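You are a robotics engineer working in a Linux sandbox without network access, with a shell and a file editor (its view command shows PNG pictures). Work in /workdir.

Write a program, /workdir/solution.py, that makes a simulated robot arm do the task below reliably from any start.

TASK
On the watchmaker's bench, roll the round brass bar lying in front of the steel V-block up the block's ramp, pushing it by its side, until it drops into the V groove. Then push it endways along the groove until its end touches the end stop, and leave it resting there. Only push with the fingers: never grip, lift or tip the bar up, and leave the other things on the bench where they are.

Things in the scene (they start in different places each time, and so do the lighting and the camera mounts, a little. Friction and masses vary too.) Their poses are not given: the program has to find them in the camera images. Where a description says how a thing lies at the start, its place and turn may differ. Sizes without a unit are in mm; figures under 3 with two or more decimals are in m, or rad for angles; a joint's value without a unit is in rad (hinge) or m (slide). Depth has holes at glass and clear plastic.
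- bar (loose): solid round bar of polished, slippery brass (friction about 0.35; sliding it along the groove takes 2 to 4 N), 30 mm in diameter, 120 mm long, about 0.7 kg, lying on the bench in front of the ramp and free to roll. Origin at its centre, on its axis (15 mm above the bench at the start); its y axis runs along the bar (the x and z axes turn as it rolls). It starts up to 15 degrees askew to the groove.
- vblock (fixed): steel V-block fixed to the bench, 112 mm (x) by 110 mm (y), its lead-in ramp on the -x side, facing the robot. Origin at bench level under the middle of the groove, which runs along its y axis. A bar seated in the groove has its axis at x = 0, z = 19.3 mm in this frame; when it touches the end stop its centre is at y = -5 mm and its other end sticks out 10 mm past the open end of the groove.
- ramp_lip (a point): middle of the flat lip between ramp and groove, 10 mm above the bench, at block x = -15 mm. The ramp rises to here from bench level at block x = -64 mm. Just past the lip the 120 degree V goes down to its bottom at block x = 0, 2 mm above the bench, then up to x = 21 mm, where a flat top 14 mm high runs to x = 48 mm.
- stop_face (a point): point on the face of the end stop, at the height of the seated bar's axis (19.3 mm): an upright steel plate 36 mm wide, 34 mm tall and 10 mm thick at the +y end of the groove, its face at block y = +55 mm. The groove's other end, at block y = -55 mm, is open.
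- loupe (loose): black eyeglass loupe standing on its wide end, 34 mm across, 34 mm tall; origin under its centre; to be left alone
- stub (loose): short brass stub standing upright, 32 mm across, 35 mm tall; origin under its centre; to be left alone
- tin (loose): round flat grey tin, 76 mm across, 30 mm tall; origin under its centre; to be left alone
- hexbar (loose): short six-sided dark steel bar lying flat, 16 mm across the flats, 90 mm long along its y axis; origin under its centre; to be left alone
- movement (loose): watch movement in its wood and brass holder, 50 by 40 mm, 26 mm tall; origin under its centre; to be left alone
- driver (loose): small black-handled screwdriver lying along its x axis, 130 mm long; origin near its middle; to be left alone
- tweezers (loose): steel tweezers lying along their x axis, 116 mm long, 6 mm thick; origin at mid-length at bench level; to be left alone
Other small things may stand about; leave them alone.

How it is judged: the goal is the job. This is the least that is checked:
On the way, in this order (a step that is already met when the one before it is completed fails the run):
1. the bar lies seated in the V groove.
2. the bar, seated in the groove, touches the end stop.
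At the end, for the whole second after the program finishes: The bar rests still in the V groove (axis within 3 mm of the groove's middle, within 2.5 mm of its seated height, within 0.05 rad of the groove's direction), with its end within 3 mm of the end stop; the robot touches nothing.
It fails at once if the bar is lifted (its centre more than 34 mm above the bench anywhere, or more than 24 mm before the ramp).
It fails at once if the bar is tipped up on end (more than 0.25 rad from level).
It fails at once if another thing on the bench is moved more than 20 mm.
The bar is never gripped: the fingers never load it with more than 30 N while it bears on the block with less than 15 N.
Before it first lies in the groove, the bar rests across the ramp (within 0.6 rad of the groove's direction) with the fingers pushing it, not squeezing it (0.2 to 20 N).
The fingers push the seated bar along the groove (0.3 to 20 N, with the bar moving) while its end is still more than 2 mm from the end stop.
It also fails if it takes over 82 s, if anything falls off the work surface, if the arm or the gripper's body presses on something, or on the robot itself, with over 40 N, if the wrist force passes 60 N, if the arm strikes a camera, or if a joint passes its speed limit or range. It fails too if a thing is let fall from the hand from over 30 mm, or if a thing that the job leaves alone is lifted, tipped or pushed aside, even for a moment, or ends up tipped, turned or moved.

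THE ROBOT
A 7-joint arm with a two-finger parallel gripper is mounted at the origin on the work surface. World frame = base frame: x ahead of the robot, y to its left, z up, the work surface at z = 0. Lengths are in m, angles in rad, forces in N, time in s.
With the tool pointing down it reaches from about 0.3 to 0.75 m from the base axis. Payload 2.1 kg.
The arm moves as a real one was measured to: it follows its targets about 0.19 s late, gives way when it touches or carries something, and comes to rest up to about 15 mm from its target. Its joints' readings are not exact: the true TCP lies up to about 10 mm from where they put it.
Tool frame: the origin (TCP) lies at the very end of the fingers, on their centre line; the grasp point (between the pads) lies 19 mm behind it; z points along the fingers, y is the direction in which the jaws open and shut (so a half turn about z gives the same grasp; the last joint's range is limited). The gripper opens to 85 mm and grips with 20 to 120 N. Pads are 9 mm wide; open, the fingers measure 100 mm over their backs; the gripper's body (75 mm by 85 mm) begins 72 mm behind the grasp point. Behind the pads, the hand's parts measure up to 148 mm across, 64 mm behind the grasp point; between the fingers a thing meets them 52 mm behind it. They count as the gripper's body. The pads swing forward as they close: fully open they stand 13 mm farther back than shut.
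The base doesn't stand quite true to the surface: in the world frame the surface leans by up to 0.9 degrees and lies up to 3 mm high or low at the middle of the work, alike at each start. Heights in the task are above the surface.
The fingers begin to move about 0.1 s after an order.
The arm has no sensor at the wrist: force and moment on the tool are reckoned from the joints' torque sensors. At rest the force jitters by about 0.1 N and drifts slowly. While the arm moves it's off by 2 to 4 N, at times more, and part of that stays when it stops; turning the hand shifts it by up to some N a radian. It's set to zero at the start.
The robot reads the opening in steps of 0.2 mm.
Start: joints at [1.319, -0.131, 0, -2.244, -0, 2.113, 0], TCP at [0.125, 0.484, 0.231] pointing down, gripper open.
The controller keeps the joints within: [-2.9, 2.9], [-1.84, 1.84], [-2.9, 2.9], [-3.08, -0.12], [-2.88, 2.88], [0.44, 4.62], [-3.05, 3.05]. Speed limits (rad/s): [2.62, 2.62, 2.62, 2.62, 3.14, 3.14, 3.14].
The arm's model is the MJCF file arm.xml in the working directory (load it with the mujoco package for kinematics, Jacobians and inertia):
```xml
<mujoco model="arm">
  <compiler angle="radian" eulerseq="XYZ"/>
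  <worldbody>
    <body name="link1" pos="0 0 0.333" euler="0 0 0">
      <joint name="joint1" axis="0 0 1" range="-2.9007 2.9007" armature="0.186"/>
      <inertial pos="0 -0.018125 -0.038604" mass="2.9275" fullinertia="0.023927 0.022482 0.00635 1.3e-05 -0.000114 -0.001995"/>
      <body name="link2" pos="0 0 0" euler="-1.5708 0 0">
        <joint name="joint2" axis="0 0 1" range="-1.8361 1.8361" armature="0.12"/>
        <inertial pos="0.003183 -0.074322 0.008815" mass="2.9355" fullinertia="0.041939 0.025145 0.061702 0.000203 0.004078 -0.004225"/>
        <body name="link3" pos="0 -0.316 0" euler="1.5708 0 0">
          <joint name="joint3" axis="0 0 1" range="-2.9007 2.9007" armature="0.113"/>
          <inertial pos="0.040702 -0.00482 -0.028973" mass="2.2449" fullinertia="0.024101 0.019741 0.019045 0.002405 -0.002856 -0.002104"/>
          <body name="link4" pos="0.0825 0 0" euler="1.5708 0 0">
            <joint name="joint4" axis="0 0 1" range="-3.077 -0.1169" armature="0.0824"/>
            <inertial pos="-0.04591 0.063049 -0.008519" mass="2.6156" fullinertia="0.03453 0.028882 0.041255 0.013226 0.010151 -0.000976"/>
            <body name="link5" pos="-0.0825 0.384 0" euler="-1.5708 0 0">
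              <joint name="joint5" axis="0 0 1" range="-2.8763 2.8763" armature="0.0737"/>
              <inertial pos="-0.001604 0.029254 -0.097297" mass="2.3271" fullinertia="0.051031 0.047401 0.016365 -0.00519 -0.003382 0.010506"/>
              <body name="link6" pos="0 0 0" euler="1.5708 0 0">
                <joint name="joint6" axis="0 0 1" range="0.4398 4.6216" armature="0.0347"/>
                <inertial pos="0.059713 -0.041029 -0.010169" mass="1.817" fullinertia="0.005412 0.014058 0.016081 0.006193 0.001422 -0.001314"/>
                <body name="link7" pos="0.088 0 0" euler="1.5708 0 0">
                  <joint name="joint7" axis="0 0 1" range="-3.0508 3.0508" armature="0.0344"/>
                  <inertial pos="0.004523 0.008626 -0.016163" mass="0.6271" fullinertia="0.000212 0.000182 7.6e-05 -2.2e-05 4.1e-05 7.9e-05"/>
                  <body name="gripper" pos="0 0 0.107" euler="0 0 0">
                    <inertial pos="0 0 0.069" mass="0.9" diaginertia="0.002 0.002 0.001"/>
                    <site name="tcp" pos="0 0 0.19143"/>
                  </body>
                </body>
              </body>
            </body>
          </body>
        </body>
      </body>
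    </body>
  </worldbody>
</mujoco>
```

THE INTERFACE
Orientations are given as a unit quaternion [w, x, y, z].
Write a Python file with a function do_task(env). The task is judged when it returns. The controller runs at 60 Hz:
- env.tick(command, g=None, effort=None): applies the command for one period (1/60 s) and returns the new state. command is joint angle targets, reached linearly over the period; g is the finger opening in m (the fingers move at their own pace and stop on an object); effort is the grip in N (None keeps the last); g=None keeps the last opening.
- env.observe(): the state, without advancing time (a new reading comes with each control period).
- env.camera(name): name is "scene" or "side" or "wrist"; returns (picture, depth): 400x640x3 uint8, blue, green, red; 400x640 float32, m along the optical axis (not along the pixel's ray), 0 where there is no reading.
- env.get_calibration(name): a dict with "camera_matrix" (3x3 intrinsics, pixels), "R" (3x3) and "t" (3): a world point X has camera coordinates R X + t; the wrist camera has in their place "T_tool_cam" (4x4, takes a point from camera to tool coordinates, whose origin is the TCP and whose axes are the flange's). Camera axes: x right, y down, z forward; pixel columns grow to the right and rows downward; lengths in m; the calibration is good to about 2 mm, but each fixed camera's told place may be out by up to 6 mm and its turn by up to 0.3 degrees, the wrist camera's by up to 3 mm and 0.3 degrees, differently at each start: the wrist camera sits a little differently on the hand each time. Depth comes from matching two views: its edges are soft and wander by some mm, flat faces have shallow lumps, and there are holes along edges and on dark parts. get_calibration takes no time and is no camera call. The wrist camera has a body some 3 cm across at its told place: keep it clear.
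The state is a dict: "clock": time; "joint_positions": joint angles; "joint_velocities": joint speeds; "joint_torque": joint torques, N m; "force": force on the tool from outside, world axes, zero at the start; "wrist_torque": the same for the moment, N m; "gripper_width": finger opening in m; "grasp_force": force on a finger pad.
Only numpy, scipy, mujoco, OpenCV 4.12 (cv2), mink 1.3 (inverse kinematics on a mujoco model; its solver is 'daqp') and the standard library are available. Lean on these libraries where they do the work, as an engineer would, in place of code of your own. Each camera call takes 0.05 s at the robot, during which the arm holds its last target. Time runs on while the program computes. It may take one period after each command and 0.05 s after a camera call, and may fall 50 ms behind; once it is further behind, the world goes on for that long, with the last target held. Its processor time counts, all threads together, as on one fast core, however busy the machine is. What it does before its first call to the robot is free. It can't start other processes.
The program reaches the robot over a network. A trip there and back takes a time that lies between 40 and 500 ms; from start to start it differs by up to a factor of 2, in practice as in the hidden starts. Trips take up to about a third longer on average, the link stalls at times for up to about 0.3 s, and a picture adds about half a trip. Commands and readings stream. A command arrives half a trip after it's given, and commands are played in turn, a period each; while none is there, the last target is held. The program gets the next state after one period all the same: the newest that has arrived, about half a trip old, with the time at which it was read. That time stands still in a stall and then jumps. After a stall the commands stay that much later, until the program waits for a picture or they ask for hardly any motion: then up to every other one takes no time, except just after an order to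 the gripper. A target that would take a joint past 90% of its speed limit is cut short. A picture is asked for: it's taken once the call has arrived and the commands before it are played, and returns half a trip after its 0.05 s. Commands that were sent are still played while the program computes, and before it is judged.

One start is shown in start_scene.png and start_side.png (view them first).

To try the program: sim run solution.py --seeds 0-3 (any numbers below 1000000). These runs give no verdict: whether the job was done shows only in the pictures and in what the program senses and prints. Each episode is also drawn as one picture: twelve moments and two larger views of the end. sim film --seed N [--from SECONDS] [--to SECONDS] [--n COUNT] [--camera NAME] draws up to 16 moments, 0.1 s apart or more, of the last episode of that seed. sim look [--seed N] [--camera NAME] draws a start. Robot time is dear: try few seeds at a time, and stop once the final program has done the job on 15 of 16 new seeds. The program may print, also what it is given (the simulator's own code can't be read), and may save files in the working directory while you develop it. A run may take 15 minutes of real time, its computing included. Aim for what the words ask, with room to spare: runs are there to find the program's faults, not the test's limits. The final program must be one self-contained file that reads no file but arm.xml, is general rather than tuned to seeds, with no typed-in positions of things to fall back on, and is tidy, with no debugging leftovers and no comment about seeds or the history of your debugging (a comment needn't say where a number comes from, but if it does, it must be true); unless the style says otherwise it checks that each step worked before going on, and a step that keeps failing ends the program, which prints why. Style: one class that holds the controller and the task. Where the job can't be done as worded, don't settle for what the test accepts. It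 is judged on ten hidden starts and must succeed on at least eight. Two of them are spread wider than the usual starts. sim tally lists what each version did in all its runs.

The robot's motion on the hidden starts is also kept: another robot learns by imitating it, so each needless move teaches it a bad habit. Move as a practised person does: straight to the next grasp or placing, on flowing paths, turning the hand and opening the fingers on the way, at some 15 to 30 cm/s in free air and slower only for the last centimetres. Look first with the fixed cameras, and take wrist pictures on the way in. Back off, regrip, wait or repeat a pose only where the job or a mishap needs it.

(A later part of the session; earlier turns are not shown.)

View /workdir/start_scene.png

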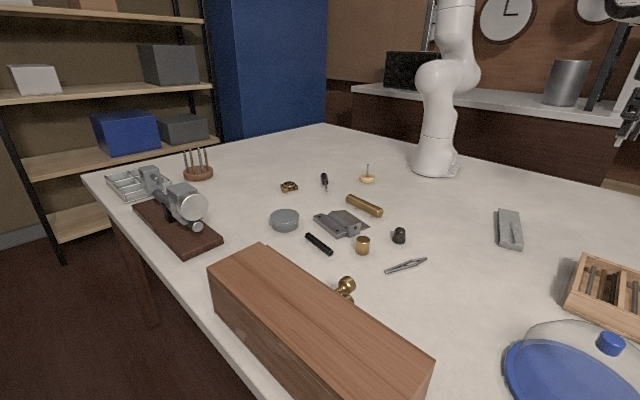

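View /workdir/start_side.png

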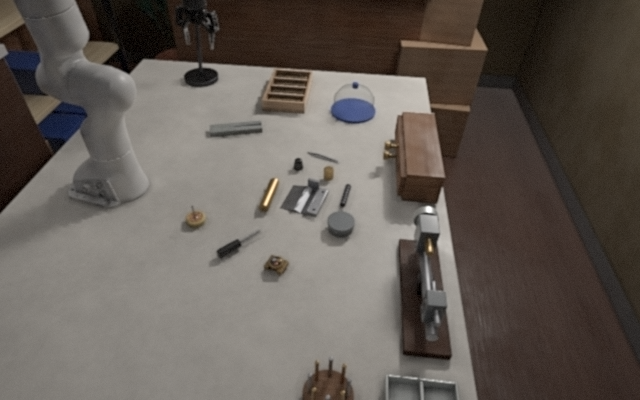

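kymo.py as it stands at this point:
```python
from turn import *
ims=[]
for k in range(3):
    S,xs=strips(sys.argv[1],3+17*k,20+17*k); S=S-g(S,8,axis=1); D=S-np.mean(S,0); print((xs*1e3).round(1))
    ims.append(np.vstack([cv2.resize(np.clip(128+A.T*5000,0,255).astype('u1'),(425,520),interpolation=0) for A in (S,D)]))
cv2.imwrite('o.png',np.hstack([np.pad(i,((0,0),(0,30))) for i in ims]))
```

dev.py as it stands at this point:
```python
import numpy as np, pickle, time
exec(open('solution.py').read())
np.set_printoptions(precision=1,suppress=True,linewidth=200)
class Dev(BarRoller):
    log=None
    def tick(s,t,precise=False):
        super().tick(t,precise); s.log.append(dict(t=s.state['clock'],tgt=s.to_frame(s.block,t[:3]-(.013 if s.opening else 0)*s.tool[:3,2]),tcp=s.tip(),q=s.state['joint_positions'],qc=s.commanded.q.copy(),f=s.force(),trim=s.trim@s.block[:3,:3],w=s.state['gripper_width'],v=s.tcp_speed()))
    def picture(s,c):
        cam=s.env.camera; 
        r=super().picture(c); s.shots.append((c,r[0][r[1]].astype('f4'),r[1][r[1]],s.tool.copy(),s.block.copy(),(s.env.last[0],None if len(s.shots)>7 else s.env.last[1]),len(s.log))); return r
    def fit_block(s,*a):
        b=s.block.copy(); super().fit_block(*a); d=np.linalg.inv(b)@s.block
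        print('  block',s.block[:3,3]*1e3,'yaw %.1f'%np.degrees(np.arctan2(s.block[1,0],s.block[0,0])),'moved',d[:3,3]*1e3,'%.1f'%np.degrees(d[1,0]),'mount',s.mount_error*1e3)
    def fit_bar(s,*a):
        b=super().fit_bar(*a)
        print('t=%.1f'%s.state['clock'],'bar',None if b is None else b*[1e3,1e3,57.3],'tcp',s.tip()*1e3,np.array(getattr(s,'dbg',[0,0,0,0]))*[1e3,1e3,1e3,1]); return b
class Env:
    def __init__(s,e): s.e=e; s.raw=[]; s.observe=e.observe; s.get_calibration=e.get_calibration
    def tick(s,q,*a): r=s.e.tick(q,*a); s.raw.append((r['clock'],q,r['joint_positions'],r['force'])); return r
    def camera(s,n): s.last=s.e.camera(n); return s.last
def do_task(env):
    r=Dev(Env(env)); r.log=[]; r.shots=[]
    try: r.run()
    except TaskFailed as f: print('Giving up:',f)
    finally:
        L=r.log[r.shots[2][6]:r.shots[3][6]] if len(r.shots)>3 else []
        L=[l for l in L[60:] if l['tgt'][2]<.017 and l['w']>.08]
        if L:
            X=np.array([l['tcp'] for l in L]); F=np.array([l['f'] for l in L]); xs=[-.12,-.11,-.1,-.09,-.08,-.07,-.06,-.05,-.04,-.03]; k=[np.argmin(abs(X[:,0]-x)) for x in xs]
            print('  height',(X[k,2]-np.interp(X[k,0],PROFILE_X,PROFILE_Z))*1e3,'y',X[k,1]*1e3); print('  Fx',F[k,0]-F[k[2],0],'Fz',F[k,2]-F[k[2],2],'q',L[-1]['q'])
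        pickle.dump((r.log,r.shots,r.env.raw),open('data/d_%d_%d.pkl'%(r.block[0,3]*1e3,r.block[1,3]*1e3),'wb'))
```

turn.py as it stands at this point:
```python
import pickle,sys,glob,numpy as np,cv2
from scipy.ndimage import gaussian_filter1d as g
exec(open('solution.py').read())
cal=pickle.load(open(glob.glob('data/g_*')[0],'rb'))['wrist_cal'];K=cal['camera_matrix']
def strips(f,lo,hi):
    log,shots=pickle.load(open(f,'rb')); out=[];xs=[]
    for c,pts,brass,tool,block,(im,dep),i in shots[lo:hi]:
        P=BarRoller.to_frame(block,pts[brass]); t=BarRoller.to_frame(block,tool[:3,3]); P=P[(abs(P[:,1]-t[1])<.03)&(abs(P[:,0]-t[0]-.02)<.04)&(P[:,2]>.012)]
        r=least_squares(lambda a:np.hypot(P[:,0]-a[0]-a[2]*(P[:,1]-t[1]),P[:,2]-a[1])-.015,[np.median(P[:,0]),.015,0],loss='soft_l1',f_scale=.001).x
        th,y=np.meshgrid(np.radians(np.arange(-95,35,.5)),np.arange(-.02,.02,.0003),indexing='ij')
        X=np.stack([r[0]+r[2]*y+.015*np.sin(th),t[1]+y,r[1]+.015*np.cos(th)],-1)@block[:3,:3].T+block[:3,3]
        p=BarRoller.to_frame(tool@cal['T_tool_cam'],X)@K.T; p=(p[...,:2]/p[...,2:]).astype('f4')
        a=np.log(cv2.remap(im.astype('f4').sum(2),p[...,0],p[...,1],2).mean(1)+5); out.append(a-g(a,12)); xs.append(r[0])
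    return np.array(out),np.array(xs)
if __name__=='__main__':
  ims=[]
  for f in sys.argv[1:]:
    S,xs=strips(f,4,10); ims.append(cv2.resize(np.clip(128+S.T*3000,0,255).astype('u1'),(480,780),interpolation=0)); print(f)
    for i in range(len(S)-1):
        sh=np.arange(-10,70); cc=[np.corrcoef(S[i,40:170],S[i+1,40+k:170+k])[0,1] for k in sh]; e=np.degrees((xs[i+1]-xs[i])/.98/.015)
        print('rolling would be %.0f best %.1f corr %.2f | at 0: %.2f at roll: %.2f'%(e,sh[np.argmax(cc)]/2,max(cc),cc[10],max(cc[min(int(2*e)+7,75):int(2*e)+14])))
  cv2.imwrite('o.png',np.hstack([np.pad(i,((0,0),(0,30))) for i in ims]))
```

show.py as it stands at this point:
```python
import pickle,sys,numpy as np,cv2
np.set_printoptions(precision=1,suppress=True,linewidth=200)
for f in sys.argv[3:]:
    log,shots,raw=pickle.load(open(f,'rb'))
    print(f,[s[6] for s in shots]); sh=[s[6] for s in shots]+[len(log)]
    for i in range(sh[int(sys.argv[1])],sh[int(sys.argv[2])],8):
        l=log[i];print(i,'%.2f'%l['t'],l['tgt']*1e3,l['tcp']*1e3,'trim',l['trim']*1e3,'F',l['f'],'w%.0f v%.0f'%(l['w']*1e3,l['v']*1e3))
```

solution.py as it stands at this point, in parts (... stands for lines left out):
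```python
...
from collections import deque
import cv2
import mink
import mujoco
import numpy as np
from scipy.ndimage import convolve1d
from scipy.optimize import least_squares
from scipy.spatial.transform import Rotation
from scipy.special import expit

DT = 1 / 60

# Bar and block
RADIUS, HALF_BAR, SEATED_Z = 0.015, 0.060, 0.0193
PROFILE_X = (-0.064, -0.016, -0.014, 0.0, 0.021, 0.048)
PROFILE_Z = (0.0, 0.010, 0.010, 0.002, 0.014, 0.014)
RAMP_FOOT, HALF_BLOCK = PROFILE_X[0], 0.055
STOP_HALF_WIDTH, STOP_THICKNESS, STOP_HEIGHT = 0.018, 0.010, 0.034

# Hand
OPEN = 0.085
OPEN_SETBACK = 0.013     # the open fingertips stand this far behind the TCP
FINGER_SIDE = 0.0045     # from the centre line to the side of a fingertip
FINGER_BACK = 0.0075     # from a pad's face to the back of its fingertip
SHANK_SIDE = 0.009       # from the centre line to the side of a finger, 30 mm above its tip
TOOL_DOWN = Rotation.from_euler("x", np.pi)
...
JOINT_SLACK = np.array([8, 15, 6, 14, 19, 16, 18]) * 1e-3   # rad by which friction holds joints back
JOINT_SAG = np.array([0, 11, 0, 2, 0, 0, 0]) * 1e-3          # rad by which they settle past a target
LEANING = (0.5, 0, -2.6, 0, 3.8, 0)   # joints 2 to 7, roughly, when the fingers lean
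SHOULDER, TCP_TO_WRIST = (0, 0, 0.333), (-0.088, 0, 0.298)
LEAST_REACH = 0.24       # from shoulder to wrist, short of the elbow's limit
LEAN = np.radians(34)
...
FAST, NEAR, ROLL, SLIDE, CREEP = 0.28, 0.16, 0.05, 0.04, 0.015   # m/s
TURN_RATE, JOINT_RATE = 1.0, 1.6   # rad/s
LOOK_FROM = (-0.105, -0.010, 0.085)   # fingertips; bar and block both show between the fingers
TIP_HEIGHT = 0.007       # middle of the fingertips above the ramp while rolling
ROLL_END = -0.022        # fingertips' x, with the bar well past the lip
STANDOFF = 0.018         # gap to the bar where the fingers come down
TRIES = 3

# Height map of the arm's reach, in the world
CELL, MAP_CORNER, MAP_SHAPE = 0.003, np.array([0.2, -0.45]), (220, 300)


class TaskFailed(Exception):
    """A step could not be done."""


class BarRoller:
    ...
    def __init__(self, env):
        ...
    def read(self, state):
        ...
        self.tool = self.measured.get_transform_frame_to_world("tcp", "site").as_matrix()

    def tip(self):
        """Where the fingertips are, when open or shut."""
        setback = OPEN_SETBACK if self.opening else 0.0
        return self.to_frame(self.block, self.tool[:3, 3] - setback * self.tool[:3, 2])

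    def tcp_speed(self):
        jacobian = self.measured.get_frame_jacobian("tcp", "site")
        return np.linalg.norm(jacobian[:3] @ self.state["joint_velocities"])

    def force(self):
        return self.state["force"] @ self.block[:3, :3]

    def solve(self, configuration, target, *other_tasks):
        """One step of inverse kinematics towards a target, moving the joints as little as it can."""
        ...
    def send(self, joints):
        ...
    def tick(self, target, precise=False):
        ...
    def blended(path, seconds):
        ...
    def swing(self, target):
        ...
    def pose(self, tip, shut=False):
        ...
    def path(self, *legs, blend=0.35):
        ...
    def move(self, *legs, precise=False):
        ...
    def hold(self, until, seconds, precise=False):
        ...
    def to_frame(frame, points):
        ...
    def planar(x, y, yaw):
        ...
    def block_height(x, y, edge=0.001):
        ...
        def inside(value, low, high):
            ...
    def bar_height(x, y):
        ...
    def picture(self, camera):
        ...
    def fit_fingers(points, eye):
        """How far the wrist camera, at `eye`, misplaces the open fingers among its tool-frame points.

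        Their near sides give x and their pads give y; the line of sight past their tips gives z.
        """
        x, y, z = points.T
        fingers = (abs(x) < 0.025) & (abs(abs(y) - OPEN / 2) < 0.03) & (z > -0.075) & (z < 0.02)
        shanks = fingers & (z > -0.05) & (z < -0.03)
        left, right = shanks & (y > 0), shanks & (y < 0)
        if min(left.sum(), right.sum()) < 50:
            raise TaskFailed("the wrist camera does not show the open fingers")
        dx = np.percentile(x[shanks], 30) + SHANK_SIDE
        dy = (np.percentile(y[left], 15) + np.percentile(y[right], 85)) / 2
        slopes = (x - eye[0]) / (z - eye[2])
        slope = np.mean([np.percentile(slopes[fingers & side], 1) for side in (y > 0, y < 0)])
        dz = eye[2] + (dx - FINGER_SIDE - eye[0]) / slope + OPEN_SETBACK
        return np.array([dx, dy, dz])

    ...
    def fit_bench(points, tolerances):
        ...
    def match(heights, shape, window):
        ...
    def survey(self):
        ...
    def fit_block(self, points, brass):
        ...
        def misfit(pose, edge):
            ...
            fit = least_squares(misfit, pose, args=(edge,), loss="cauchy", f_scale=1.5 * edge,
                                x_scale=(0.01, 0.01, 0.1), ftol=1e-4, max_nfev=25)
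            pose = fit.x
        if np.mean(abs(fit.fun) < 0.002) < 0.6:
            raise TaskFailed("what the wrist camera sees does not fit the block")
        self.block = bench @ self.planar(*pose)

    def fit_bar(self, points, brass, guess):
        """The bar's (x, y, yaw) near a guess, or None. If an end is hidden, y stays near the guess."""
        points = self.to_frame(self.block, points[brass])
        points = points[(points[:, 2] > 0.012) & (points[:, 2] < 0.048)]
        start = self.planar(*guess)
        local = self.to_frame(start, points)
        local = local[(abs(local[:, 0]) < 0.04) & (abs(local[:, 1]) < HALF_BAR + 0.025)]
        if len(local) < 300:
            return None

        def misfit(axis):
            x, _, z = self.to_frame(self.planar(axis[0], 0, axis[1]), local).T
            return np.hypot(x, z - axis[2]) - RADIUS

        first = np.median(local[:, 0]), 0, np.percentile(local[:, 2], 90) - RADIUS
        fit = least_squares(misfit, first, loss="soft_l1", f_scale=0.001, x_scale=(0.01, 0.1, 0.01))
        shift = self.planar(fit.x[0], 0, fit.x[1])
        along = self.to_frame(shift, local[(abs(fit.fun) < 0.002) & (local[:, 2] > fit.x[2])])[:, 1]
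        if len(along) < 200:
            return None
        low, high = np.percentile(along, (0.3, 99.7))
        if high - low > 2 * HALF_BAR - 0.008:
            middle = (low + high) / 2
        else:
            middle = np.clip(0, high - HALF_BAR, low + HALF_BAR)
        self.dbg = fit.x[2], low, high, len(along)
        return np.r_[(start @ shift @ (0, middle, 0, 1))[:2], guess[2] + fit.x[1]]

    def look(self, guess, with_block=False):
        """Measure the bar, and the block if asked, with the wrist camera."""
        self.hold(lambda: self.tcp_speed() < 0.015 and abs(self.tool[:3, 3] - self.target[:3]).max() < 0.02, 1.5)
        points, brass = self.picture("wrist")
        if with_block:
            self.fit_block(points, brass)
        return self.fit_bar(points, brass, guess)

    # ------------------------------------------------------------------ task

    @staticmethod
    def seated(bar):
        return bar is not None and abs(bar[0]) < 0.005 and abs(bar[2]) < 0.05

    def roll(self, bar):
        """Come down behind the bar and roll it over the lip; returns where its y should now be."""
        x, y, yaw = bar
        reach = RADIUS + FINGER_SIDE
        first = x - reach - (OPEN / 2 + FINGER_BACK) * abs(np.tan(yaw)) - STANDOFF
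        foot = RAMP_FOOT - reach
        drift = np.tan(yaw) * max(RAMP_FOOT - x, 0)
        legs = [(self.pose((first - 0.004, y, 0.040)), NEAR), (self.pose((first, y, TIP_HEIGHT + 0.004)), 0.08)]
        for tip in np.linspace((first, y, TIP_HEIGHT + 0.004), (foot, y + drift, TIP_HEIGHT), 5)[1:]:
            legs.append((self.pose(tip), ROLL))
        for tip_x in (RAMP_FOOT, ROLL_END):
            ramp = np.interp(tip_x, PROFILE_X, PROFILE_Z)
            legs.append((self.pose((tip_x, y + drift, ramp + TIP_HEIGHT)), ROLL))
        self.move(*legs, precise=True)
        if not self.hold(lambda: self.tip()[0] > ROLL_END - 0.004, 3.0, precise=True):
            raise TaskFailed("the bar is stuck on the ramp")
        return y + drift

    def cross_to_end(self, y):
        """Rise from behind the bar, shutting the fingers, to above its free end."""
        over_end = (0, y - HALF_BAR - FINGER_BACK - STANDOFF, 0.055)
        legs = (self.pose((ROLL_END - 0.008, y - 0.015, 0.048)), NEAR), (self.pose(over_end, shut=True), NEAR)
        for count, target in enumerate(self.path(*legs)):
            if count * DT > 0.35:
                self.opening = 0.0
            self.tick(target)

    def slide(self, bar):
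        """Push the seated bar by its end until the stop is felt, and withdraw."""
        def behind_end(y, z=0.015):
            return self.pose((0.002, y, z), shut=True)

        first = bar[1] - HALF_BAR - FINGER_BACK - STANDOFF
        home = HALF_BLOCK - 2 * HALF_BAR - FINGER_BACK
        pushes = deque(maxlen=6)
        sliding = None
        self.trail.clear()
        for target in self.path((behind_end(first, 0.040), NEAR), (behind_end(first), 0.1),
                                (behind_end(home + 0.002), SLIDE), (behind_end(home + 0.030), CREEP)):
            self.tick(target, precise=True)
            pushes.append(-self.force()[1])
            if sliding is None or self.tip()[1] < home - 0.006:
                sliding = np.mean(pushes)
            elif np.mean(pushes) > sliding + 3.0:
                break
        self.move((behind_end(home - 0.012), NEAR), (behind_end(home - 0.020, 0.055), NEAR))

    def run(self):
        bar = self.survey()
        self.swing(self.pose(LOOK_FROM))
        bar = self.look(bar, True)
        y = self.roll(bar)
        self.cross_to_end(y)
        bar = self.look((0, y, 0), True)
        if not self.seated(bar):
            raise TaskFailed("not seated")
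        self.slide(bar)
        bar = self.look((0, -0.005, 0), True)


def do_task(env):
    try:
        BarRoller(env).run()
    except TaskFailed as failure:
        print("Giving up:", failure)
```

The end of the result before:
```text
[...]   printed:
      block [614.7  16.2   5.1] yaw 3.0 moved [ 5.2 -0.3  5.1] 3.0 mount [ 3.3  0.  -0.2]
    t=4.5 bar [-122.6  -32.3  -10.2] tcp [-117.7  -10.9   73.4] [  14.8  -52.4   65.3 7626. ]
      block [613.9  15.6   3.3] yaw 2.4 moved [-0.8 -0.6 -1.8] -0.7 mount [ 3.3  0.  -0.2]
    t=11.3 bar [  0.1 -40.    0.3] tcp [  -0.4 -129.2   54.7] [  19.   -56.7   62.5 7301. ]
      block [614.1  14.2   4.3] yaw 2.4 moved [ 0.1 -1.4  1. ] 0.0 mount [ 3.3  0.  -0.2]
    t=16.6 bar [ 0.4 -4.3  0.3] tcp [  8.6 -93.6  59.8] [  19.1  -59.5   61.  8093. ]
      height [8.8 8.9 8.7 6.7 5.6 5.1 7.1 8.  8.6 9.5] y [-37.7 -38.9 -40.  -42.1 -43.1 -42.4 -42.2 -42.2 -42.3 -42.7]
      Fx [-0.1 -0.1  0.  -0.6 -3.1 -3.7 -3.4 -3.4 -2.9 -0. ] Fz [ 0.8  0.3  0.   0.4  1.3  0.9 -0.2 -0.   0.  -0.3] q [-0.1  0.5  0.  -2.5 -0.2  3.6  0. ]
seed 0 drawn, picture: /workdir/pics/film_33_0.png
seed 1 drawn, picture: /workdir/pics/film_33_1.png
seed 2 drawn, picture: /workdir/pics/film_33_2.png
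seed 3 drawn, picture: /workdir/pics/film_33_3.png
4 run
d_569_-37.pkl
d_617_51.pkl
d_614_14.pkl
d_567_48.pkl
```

```bash
cd /workdir; cat > drift.py <<'E'
exec(open('dev.py').read())
class Dev(Dev):
    def run(s):
        bar=s.survey(); s.swing(s.pose(LOOK_FROM)); bar=s.look(bar,True); x,y,yaw=bar; y0=y
        f=x-.04; s.move((s.pose((f,y,.04)),NEAR),(s.pose((f,y,.010)),.08),precise=True)
        for tx in np.arange(f+.02,-.016,.01):
            s.move((s.pose((tx,y0-.004,.0075+np.interp(tx,PROFILE_X,PROFILE_Z))),.04),precise=True); b=s.look((tx+.018,y0,0))
        s.cross_to_end(y); s.look((0,y,0),True)
E
sim run drift.py --seeds 0 | grep -v -e height -e Fx; cp data/$(ls -t data | head -1) data/D.pkl; sim run drift.py --seeds 9| grep -v -e height -e Fx
python - <<'E'
import pickle,numpy as np,cv2
sh=pickle.load(open('data/D.pkl','rb'))[1][2:14]; im=[s[5][0][130:360,130:560] for s in sh]; im+=[im[0]*0]*(12-len(im))
cv2.imwrite('o.png',np.vstack([np.hstack(im[i:i+4]) for i in (0,4,8)]))
E
```

View /workdir/o.png

```text
seed 0: ran (21.74 s, 0.46 s of it while the program computed)
  peaks (forces smoothed over 0.04 s; joint_speed as a share of its limit): {'wrist_N': 5.23, 'joint_speed': 0.35}
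  printed:
      block [569.6 -35.9   6.2] yaw -15.0 moved [7.2 5.9 6.2] -5.0 mount [ 4.8 -0.7 -0.5]
    t=4.9 bar [-102.1  -23.2    6. ] tcp [-116.2  -34.3   72.8] [  14.5  -69.    48.2 6492. ]
    t=7.7 bar [-102.   -23.2    6.3] tcp [-122.3  -26.8    5.6] [  13.5  -52.    51.2 7444. ]
    t=8.8 bar [-93.7 -23.2   6.1] tcp [-112.5  -26.7    6.1] [  14.1  -51.8   50.2 7471. ]
    t=9.9 bar [-82.1 -23.2   6.2] tcp [-102.3  -26.9    6. ] [  13.2  -52.6   50.9 7381. ]
    t=10.9 bar [-73.4 -23.2   6.1] tcp [-92.4 -27.1   6.3] [  13.7  -52.5   49.7 7461. ]
    t=12.0 bar [-67.6 -23.2   4.9] tcp [-85.2 -26.4   4.9] [  12.7  -51.4   50.9 7565. ]
    t=13.0 bar [-65.5 -23.2   0.6] tcp [-79.4 -26.4   3.5] [  12.7  -50.3   50.9 7821. ]
    t=14.1 bar [-58.6 -23.2   0.6] tcp [-71.9 -27.    3.7] [  15.1  -50.3   51.3 7830. ]
    t=15.1 bar [-43.9 -23.2   0.6] tcp [-57.2 -27.2   7.8] [  18.8  -50.8   51.1 7797. ]
    t=16.2 bar [-32.4 -23.2   0.4] tcp [-46.  -27.8  10.5] [  21.   -51.9   50.3 7752. ]
    t=17.3 bar [-23.3 -23.2   0.2] tcp [-36.9 -28.8  12. ] [  22.7  -52.8   48.3 7726. ]
    t=18.3 bar [-12.4 -23.2  -0. ] tcp [-25.7 -30.1  14.8] [  26.4  -53.4   48.2 7815. ]
      block [569.6 -37.3   4.6] yaw -15.8 moved [ 0.3 -1.3 -1.6] -0.8 mount [ 4.8 -0.7 -0.5]
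    t=20.2 bar [ 0.3 -9.2 -0.1] tcp [  11.8 -107.    65.9] [  18.8  -51.2   79.1 7865. ]
seed 0 drawn, picture: /workdir/pics/film_34_0.png
1 run
seed 9: ran (23.68 s, 0.33 s of it while the program computed)
  peaks (forces smoothed over 0.04 s; joint_speed as a share of its limit): {'wrist_N': 4.4, 'joint_speed': 0.42}
  printed:
      block [548.7 -80.2   4.1] yaw 9.3 moved [ 5.  -1.6  4.1] -0.7 mount [ 3.5 -1.2  0.3]
    t=5.2 bar [-105.2  -22.7   11.7] tcp [-111.1  -14.7   81.3] [  14.7  -57.1   60.2 6618. ]
    t=8.2 bar [-100.4  -22.7   11.6] tcp [-126.3  -28.9    5.9] [  15.1  -56.3   50.6 7207. ]
    t=9.4 bar [-93.  -22.7  11.3] tcp [-116.   -28.6    6.4] [  15.4  -54.7   49.3 7320. ]
    t=10.5 bar [-82.2 -22.7  11.4] tcp [-106.3  -28.4    6.4] [  15.   -54.5   50.1 7224. ]
    t=11.7 bar [-73.3 -22.7  10.9] tcp [-95.8 -28.3   6.5] [  15.5  -53.4   49.7 7334. ]
    t=12.9 bar [-67.7 -22.7   9.1] tcp [-88.4 -27.6   5.3] [  14.9  -52.    49.9 7448. ]
    t=13.9 bar [-63.3 -22.7   2.3] tcp [-78.8 -26.7   5. ] [  14.9  -51.5   50.6 7740. ]
    t=15.1 bar [-60.8 -22.7   0. ] tcp [-73.8 -27.5   3.7] [  15.8  -51.4   50.4 7973. ]
    t=16.2 bar [-51.  -22.7  -0. ] tcp [-63.8 -27.3   5.5] [  18.4  -51.1   50.3 7971. ]
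    t=17.4 bar [-39.7 -22.7   0.2] tcp [-52.5 -25.5   7.8] [  20.8  -49.1   52.4 7990. ]
    t=18.6 bar [-30.1 -22.7   0.6] tcp [-42.8 -23.6   9.6] [  22.9  -47.1   54.3 8016. ]
    t=19.7 bar [-21.5 -22.7   0.6] tcp [-34.2 -24.6  11.3] [  24.8  -48.2   53.4 8033. ]
      block [548.5 -81.7   3.5] yaw 9.0 moved [-0.5 -1.4 -0.6] -0.3 mount [ 3.5 -1.2  0.3]
    t=22.1 bar [ 0.4 -8.1 -0.3] tcp [  -5.5 -103.    47.9] [  18.8  -49.    78.2 7489. ]
seed 9 drawn, picture: /workdir/pics/film_35_9.png
1 run
```

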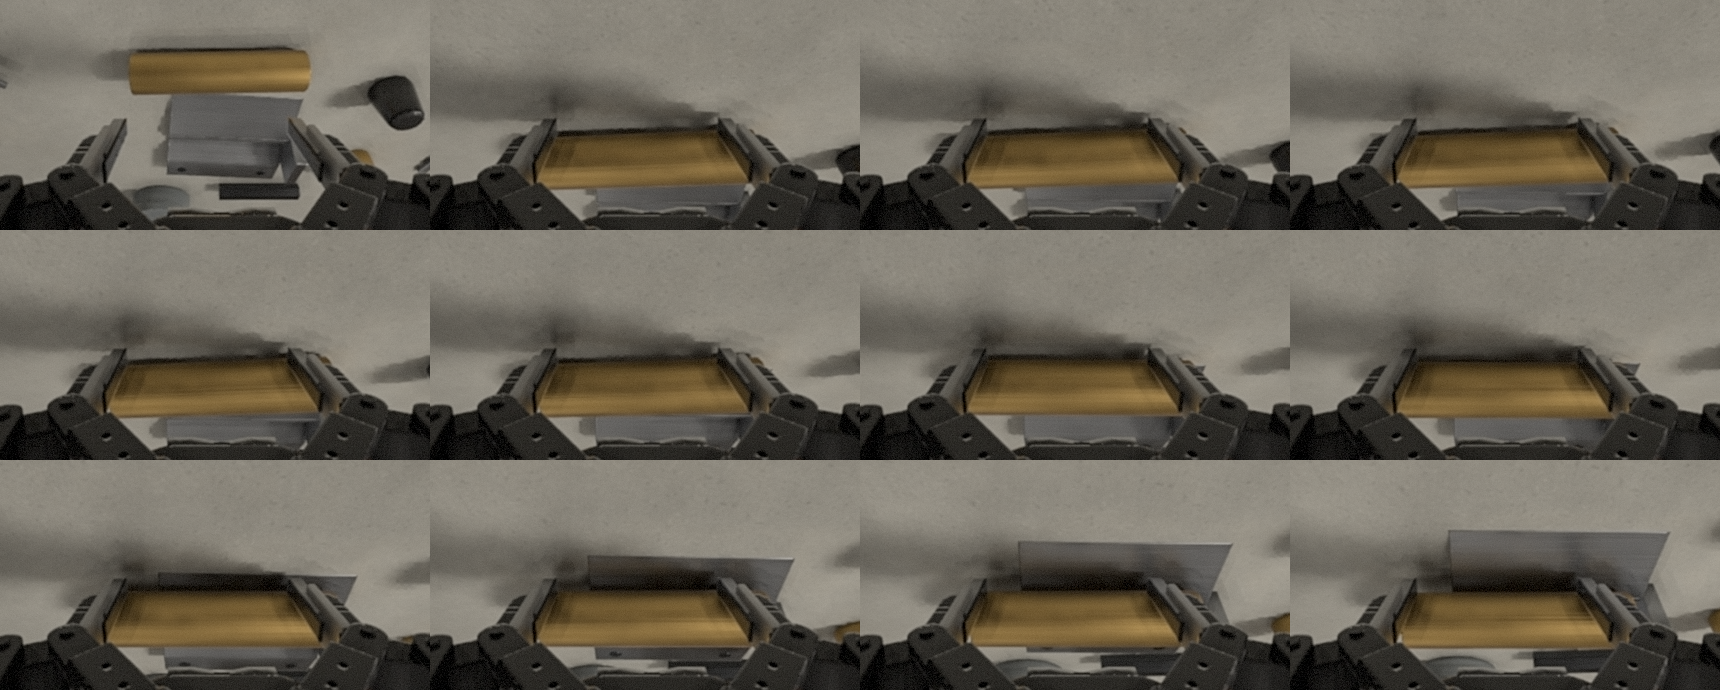

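```bash
cd /workdir; sim film --seed 0 --from 18.3 --to 19.8 --n 16 --camera wrist; python -c "
import cv2,numpy as np
a=cv2.imread('pics/part_0_0.png');cv2.imwrite('o.png',np.vstack([np.hstack([cv2.resize(a[225*r+80:225*r+210,300*c+70:300*c+280],None,fx=2.3,fy=2.3,interpolation=2) for c in range(4)]) for r in range(4)]))"; ls -t pics | head -2
```

View /workdir/o.png

```text
picture: /workdir/pics/part_1_0.png
part_1_0.png
film_35_9.png
```

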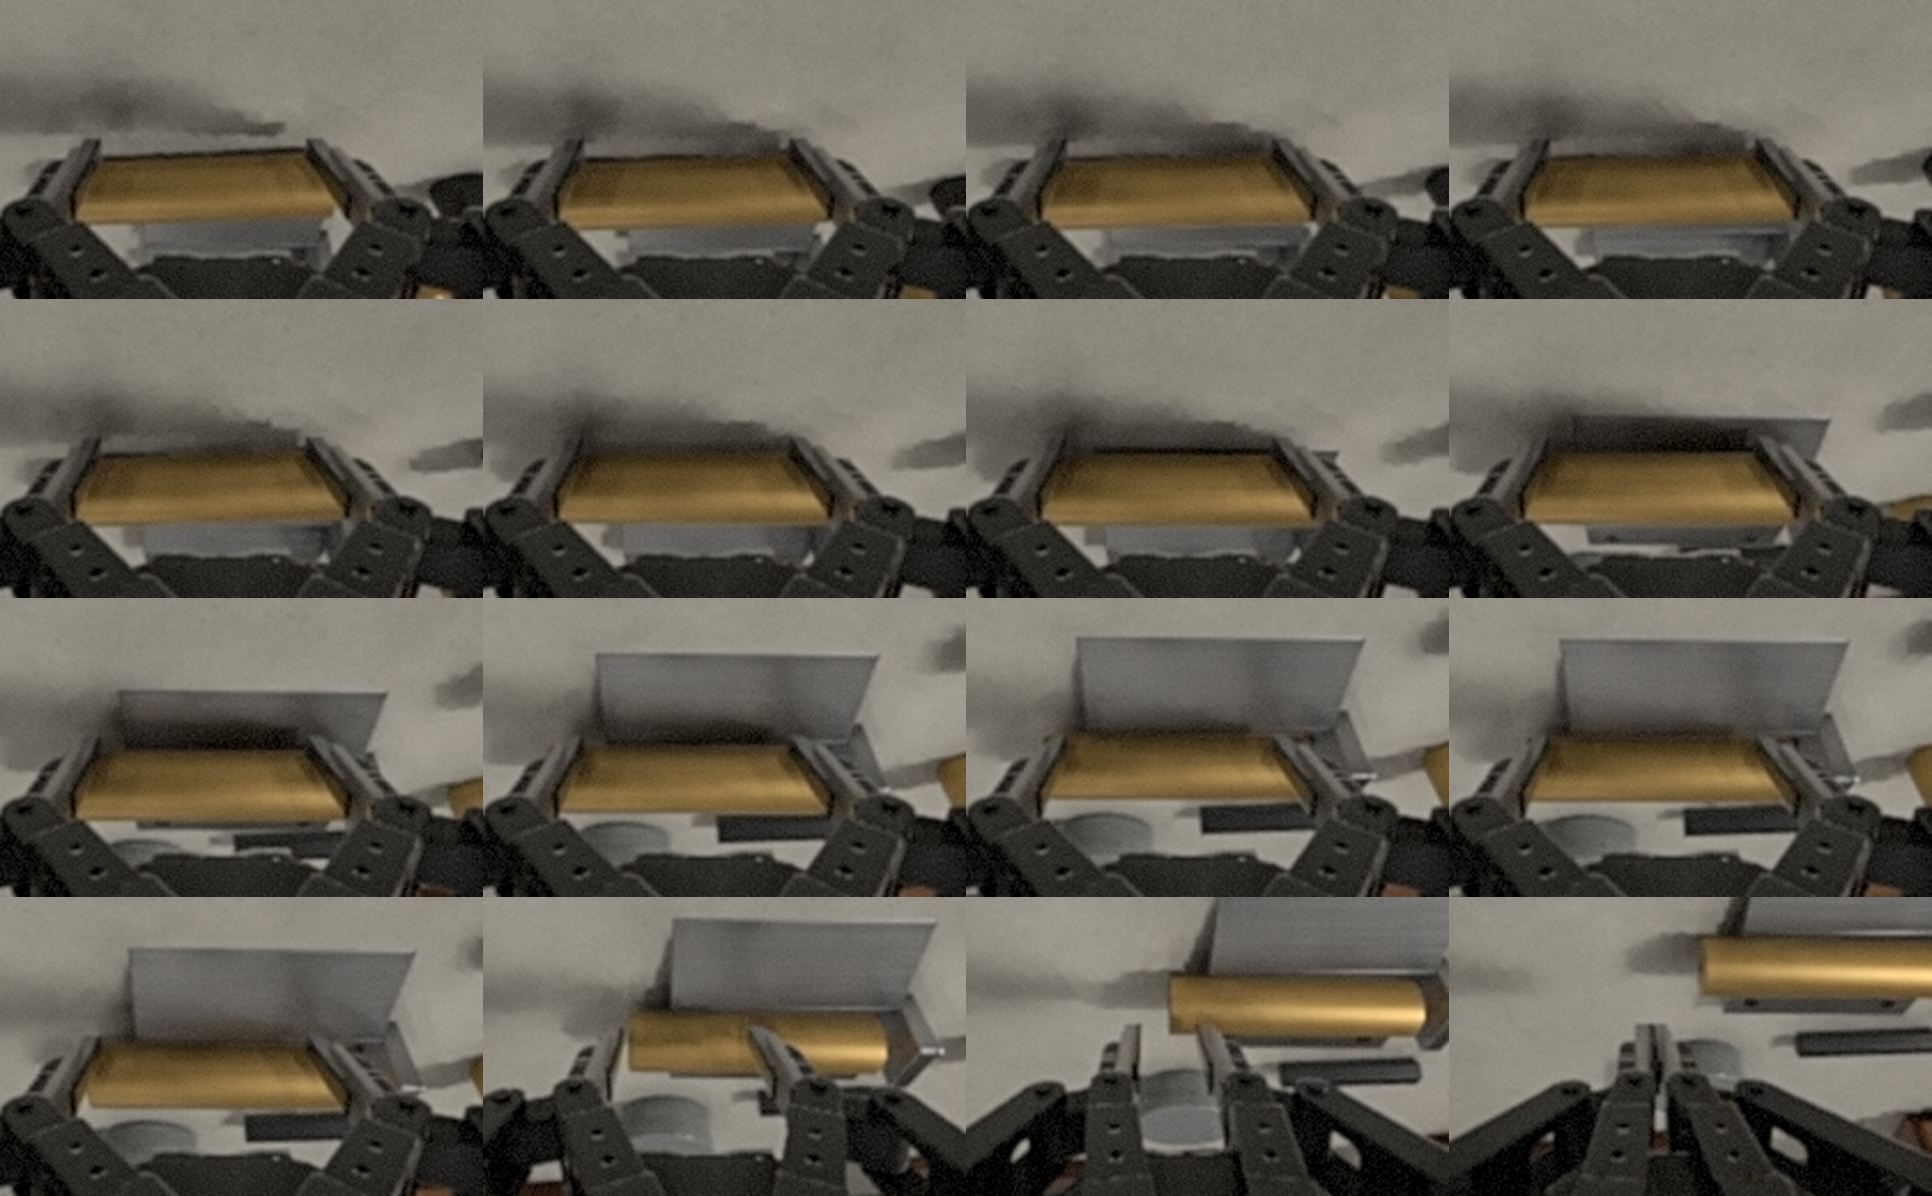

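```bash
cd /workdir; python - <<'E'
import re
s=open('solution.py').read()
a=s.index('    def fit_bar('); b=s.index('def do_task')
s=s[:a]+'''    def fit_bar(self, points, brass, guess):
        """The bar's (x, y, yaw) near a guess, or None.

        Its y comes from its free end, since the stop mirrors the brass at the other.
        """
        points = self.to_frame(self.block, points[brass])
        points = points[(points[:, 2] > 0.012) & (points[:, 2] < 0.048)]
        guessed = self.planar(*guess)
        local = self.to_frame(guessed, points)
        local = local[(abs(local[:, 0]) < 0.04) & (abs(local[:, 1]) < HALF_BAR + 0.025)]
        if len(local) < 1000:
            return None

        def misfit(axis):
            x, _, z = self.to_frame(self.planar(axis[0], 0, axis[1]), local).T
            return np.hypot(x, z - axis[2]) - RADIUS

        start = np.median(local[:, 0]), 0, np.percentile(local[:, 2], 90) - RADIUS
        fit = least_squares(misfit, start, loss="soft_l1", f_scale=0.001, x_scale=(0.01, 0.1, 0.01))
        x, yaw, z = fit.x
        top = local[(abs(fit.fun) < 0.002) & (local[:, 2] > z)]
        if len(top) < 500:
            return None
        shift = self.planar(x, 0, yaw)
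        free_end = np.percentile(self.to_frame(shift, top)[:, 1], 0.3) - END_BLUR
        centre = guessed @ shift @ (0, free_end + HALF_BAR, 0, 1)
        return np.array([centre[0], centre[1], guess[2] + yaw])

    def look(self, guess):
        """Measure the block anew with the wrist camera; returns the bar's (x, y, yaw) or None."""
        self.hold(self.arrived, 1.5)
        points, brass = self.picture("wrist")
        self.fit_block(points, brass)
        return self.fit_bar(points, brass, guess)

    # ------------------------------------------------------------------ task

    @staticmethod
    def seated(bar):
        return bar is not None and abs(bar[0]) < 0.003 and abs(bar[2]) < 0.05

    @staticmethod
    def landing_y(bar):
        """Where the bar will lie along the groove: it rolls askew until the ramp squares it."""
        x, y, yaw = bar
        return y + np.tan(yaw) * max(RAMP_FOOT - x, 0)

    def nudge_clear_of_stop(self, bar):
        """Push a bar that would roll into the stop's side back along its own axis."""
        x, y, yaw = bar

        def at(along, z):
            return self.pose((x - along * np.sin(yaw), y + along * np.cos(yaw), z), shut=True)

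        touch = HALF_BAR + FINGER_BACK
        done = touch - (self.landing_y(bar) - NUDGE_TO_Y)
        self.opening = 0.0
        self.move((at(touch + STANDOFF, HOVER), NEAR), (at(touch + STANDOFF, 0.012), DOWN),
                  (at(done, 0.012), SLIDE), precise=True)
        self.hold(self.arrived, 1.5, precise=True)
        self.move((at(done + STANDOFF, 0.012), NEAR), (at(done + STANDOFF, HOVER), NEAR))

    def roll(self, bar):
        """Come down behind the bar and roll it up the ramp and over the lip."""
        x, y, yaw = bar
        reach = RADIUS + FINGER_SIDE
        behind = x - reach - (OPEN / 2 + FINGER_BACK) * abs(np.tan(yaw)) - STANDOFF
        landing = self.landing_y(bar)
        flat = np.linspace((behind, y, TIP_HEIGHT + 0.003), (RAMP_FOOT - reach, landing, TIP_HEIGHT), 5)
        # The bar's load pulls the tips down at the foot, and they spring up again near the lip.
        ramp = [(RAMP_FOOT, landing, TIP_HEIGHT + 0.001),
                (ROLL_END, landing, np.interp(ROLL_END, PROFILE_X, PROFILE_Z) + TIP_HEIGHT - 0.002)]
        self.move((self.pose((behind, y, 0.040)), NEAR), (self.pose(flat[0]), DOWN),
                  *((self.pose(tip), ROLL) for tip in (*flat[1:], *ramp)), precise=True)
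        if not self.hold(lambda: self.tip()[0] > ROLL_END - 0.006, 3.0, precise=True):
            raise TaskFailed("the bar is stuck on the ramp")

    def cross_to_end(self, y):
        """Rise from behind the bar to above its free end, shutting the fingers once they are clear."""
        risen = self.pose((ROLL_END - 0.008, y - 0.015, 0.048))
        over_end = self.pose((0, y - HALF_BAR - FINGER_BACK - STANDOFF, HOVER), shut=True)
        for count, target in enumerate(self.path((risen, NEAR), (over_end, NEAR))):
            if count * DT > 0.4:
                self.opening = 0.0
            self.tick(target)

    def slide(self, bar):
        """Push the seated bar by its end until the stop is felt, and withdraw."""
        def at(y, z=0.015):
            return self.pose((0.002, y, z), shut=True)

        behind = bar[1] - HALF_BAR - FINGER_BACK - STANDOFF
        home = HOME_Y - HALF_BAR - FINGER_BACK
        # The arm gives way under the push, so its target runs on past the fingers' home.
        self.trail.clear()
        pushes, sliding = deque(maxlen=6), None
        for target in self.path((at(behind, 0.040), NEAR), (at(behind), DOWN),
                                (at(home + 0.006), SLIDE), (at(home + 0.032), CREEP)):
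            self.tick(target, precise=True)
            pushes.append(-self.force()[1])
            if sliding is None or self.tip()[1] < home - 0.006:
                sliding = np.mean(pushes)
            elif np.mean(pushes) > sliding + STOP_FORCE:
                break
        self.move((at(home - 0.012), NEAR), (at(home - 0.020, HOVER), NEAR))

    def seat_bar(self):
        """Get the bar into the groove; returns its (x, y, yaw) there."""
        bar = None
        for _ in range(TRIES):
            guess = self.survey() if bar is None else bar
            self.opening = OPEN
            self.swing(self.pose(LOOK_FROM))
            bar = self.look(guess)
            if bar is None:
                continue
            landing = self.landing_y(bar)
            if bar[0] > RAMP_FOOT + 0.010 or abs(bar[2]) > 0.6 or abs(landing) > HALF_BLOCK + 0.010:
                raise TaskFailed("the bar does not lie in front of the ramp")
            if landing > HOME_Y - STOP_MARGIN:
                self.nudge_clear_of_stop(bar)
                continue
            self.roll(bar)
            self.cross_to_end(landing)
            bar = self.look((0, landing, 0))
            if self.seated(bar):
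                return bar
            bar = None
        raise TaskFailed("the bar could not be rolled into the groove")

    def run(self):
        bar = self.seat_bar()
        for _ in range(TRIES):
            self.slide(bar)
            bar = self.look((0, HOME_Y, 0))
            if not self.seated(bar):
                raise TaskFailed("the bar left the groove")
            gap = HOME_Y - bar[1]
            if gap < 0.002:
                print(f"Done: the bar rests in the groove, {max(gap, 0) * 1000:.1f} mm from the stop.")
                return
        raise TaskFailed("the bar does not reach the stop")


'''+s[b:]
s=s.replace("    def tcp_speed(self):\n        jacobian = self.measured.get_frame_jacobian(\"tcp\", \"site\")\n        return np.linalg.norm(jacobian[:3] @ self.state[\"joint_velocities\"])\n",'''    def arrived(self):
        """Whether the arm has all but come to rest near its target."""
        jacobian = self.measured.get_frame_jacobian("tcp", "site")
        speed = np.linalg.norm(jacobian[:3] @ self.state["joint_velocities"])
        return speed < 0.015 and abs(self.tool[:3, 3] - self.target[:3]).max() < 0.02
''')
s=s.replace("(z < 0.02)","(z < 0.012)")
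s=s.replace("RADIUS, HALF_BAR, SEATED_Z = 0.015, 0.060, 0.0193","RADIUS, HALF_BAR = 0.015, 0.060")
s=s.replace("0.018, 0.010, 0.034\n","0.018, 0.010, 0.034\nHOME_Y = HALF_BLOCK - HALF_BAR   # the bar's centre when it touches the stop\n")
a=s.index("# Motion"); b=s.index("# Height map")
s=s[:a]+'''# Motion
FAST, NEAR, DOWN, ROLL, SLIDE, CREEP = 0.28, 0.16, 0.09, 0.05, 0.04, 0.02   # m/s
TURN_RATE, JOINT_RATE = 1.0, 1.6      # rad/s
LOOK_FROM = (-0.105, -0.010, 0.085)   # fingertips' place from which bar and block both show
HOVER = 0.055            # fingertips' height when they pass over the bar
STANDOFF = 0.018         # gap to the bar where the fingers come down
TIP_HEIGHT = 0.007       # middle of the fingertips above bench and ramp while rolling
ROLL_END = -0.022        # fingertips' x with the bar well past the lip
STOP_MARGIN = 0.008      # least gap with which the rolling bar is to pass the stop
NUDGE_TO_Y = -0.028      # where a bar that has to be nudged is to land
STOP_FORCE = 3.0         # N above the force that slides the bar
TRIES = 3

# Perception
END_BLUR = 0.001         # by which soft depth edges shorten the bar at an end
'''+s[b:]
s=s.replace("# Height map of the arm's reach, in the world\nCELL, MAP_CORNER, MAP_SHAPE = 0.003, np.array([0.2, -0.45]), (220, 300)","CELL, MAP_CORNER, MAP_SHAPE = 0.003, np.array([0.2, -0.45]), (220, 300)   # height map of the arm's reach")
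open('solution.py','w').write(s)
s=open('dev.py').read()
s=s.replace("v=s.tcp_speed()","v=0").replace(",np.array(getattr(s,'dbg',[0,0,0,0]))*[1e3,1e3,1e3,1])",",'' if b is None else 'land %.1f'%(s.landing_y(b)*1e3))")
open('dev.py','w').write(s)
E
python off.py 2>/dev/null | head -12
cat > spinD.py <<'E'
exec(open('dev.py').read())
class Dev(Dev):
    n=0
    def tick(s,t,precise=False):
        super().tick(t,precise); s.n+=1
        if precise and s.opening and -.078<s.tip()[0]<-.032 and s.n%2==0: s.picture('wrist')
    def run(s): s.seat_bar()
E
cat > kymo.py <<'E'
import pickle,sys
src=open('turn.py').read().replace("log,shots=","log,shots,raw=").split("if __name__")[0]; exec(src)
ims=[]
for f in sys.argv[1:]:
    S,xs=strips(f,3,-1); S=S-g(S,8,axis=1); D=S-np.mean(S,0); tot=[]
    for i in range(len(S)-1):
        sh=np.arange(-8,32); cc=[np.corrcoef(D[i,15:130],D[i+1,15+k:130+k])[0,1] for k in sh]; tot.append((sh[np.argmax(cc)]/2,np.degrees((xs[i+1]-xs[i])/.98/.015),max(cc)))
    tot=np.array(tot); k=tot[:,2]>.5; print(f,'ratio %.2f'%(tot[k,0].sum()/tot[k,1].sum()),k.sum(),len(k)); print(tot.T.round(1))
    ims.append(cv2.resize(np.clip(128+D.T*6000,0,255).astype('u1'),(450,520),interpolation=0))
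cv2.imwrite('o.png',np.hstack([np.pad(i,((0,0),(0,30))) for i in ims]))
E
sim run spinD.py --seeds 2-4 | grep -v -e height -e Fx; python kymo.py $(ls -t data/d_* | head -3)
```

View /workdir/o.png

```text
[ 4.44  2.11 -1.42] [ 4.44  2.11 -1.42] 3.7651436810586576
[ 3.47  0.11 -2.21] [ 4.77  2.31 -1.71] 4.191515799322554
[ 5.53 -0.12  0.37] [ 4.73  2.18 -0.33] 3.0481841366319684
[ 4.77 -0.86 -1.33] [ 4.77  2.14 -0.13] 2.9076487871358276
[2.69 0.12 1.84] [ 4.49  2.22 -1.06] 3.4964037240497894
[ 1.19 -0.51  1.72] [ 4.59  2.29 -0.38] 3.006879205221113
[ 3.88 -0.61 -0.74] [5.38 2.19 1.76] 1.7429010871631034
[ 3.4   1.07 -1.2 ] [ 4.7   2.17 -0.9 ] 3.491972699023113
[ 3.98  1.26 -1.19] [ 4.88  2.06 -0.29] 3.1017416293762983
[ 3.61 -1.07 -0.05] [4.81 2.23 0.25] 2.6217484356834957
[4.64 2.05 0.99] [ 4.44  2.15 -0.41] 2.9435912979226515
[ 5.51 -0.64  0.34] [ 4.41  2.26 -0.96] 3.373277353373349
seed 2: ran (18.17 s, 0.26 s of it while the program computed)
  peaks (forces smoothed over 0.04 s; joint_speed as a share of its limit): {'wrist_N': 4.34, 'joint_speed': 0.29}
  printed:
      block [567.2  50.4   4.4] yaw -14.0 moved [2.4 1.6 4.4] 1.0 mount [ 5.4 -0.2  0.2]
    t=4.3 bar [-107.5  -28.8  -12. ] tcp [-104.   -13.3   82.3] land -38.1
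      block [567.7  48.7   4.3] yaw -13.8 moved [ 0.9 -1.6 -0.1] 0.2 mount [ 5.4 -0.2  0.2]
    t=16.7 bar [  0.1 -36.4   0.6] tcp [   1.3 -128.9   53.7] land -36.4
seed 3: ran (17.28 s, 0.38 s of it while the program computed)
  peaks (forces smoothed over 0.04 s; joint_speed as a share of its limit): {'wrist_N': 4.53, 'joint_speed': 0.31}
  printed:
      block [615.   16.2   4.7] yaw 3.0 moved [ 5.5 -0.3  4.7] 3.0 mount [ 3.3  0.  -0.7]
    t=4.5 bar [-122.6  -32.2  -10.2] tcp [-118.   -10.9   73.9] land -42.7
      block [614.2  15.4   2.8] yaw 2.3 moved [-0.9 -0.7 -1.9] -0.8 mount [ 3.3  0.  -0.7]
    t=15.8 bar [  0.2 -40.7   0.4] tcp [   0.1 -129.2   54.9] land -40.7
seed 4: ran (18.06 s, 0.32 s of it while the program computed)
  peaks (forces smoothed over 0.04 s; joint_speed as a share of its limit): {'wrist_N': 6.37, 'joint_speed': 0.38}
  printed:
      block [555.8  53.1   3.5] yaw -14.2 moved [5.1 5.1 3.5] 0.8 mount [2.5 0.1 2.2]
    t=4.6 bar [-107.9  -35.9   -8.6] tcp [-106.6  -17.4   83.2] land -42.5
      block [555.8  52.3   3. ] yaw -13.3 moved [ 0.2 -0.8 -0.5] 0.9 mount [2.5 0.1 2.2]
    t=16.6 bar [  0.  -43.4   0. ] tcp [   1.5 -135.5   54.7] land -43.4
seed 2 drawn, picture: /workdir/pics/film_38_2.png
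seed 3 drawn, picture: /workdir/pics/film_38_3.png
seed 4 drawn, picture: /workdir/pics/film_38_4.png
3 run
data/d_567_48.pkl ratio 0.72 16 16
[[ 3.  -1.5  7.5  6.   6.   6.5  6.5  7.   5.   7.   7.   6.5  6.5  6.
   5.5  4.5]
 [12.8  0.4  7.1  6.   5.9  7.   6.1  6.   6.8  5.5  7.1  6.   5.7  5.8
   5.2 29.7]
 [ 0.7  0.9  0.8  0.8  0.9  0.9  0.9  0.8  0.8  0.7  0.8  0.8  0.9  0.9
   0.9  0.8]]
data/d_555_52.pkl ratio 0.15 13 13
[[ 5.  -1.  -1.  -0.5  1.  -1.   0.  -1.   0.   5.   4.   3.5  0.5]
 [31.1  1.   4.1  4.9  5.4  5.8  4.2  4.8  4.8  4.4  3.8  4.3 20.4]
 [ 0.6  0.9  0.9  0.8  0.8  0.7  0.9  0.9  0.9  0.8  0.7  0.8  0.7]]
data/d_614_15.pkl ratio 0.50 13 13
[[-2.  -3.   8.5  6.5  6.5  6.5  6.   6.5  6.5 -3.   4.5  7.   3. ]
 [18.5 -0.3  8.5  5.8  6.5  5.8  6.8  7.1  5.4  6.2  4.8  8.1 23.3]
 [ 0.5  0.9  0.6  0.9  0.8  0.9  0.9  0.8  0.7  0.8  0.9  0.9  0.8]]
```

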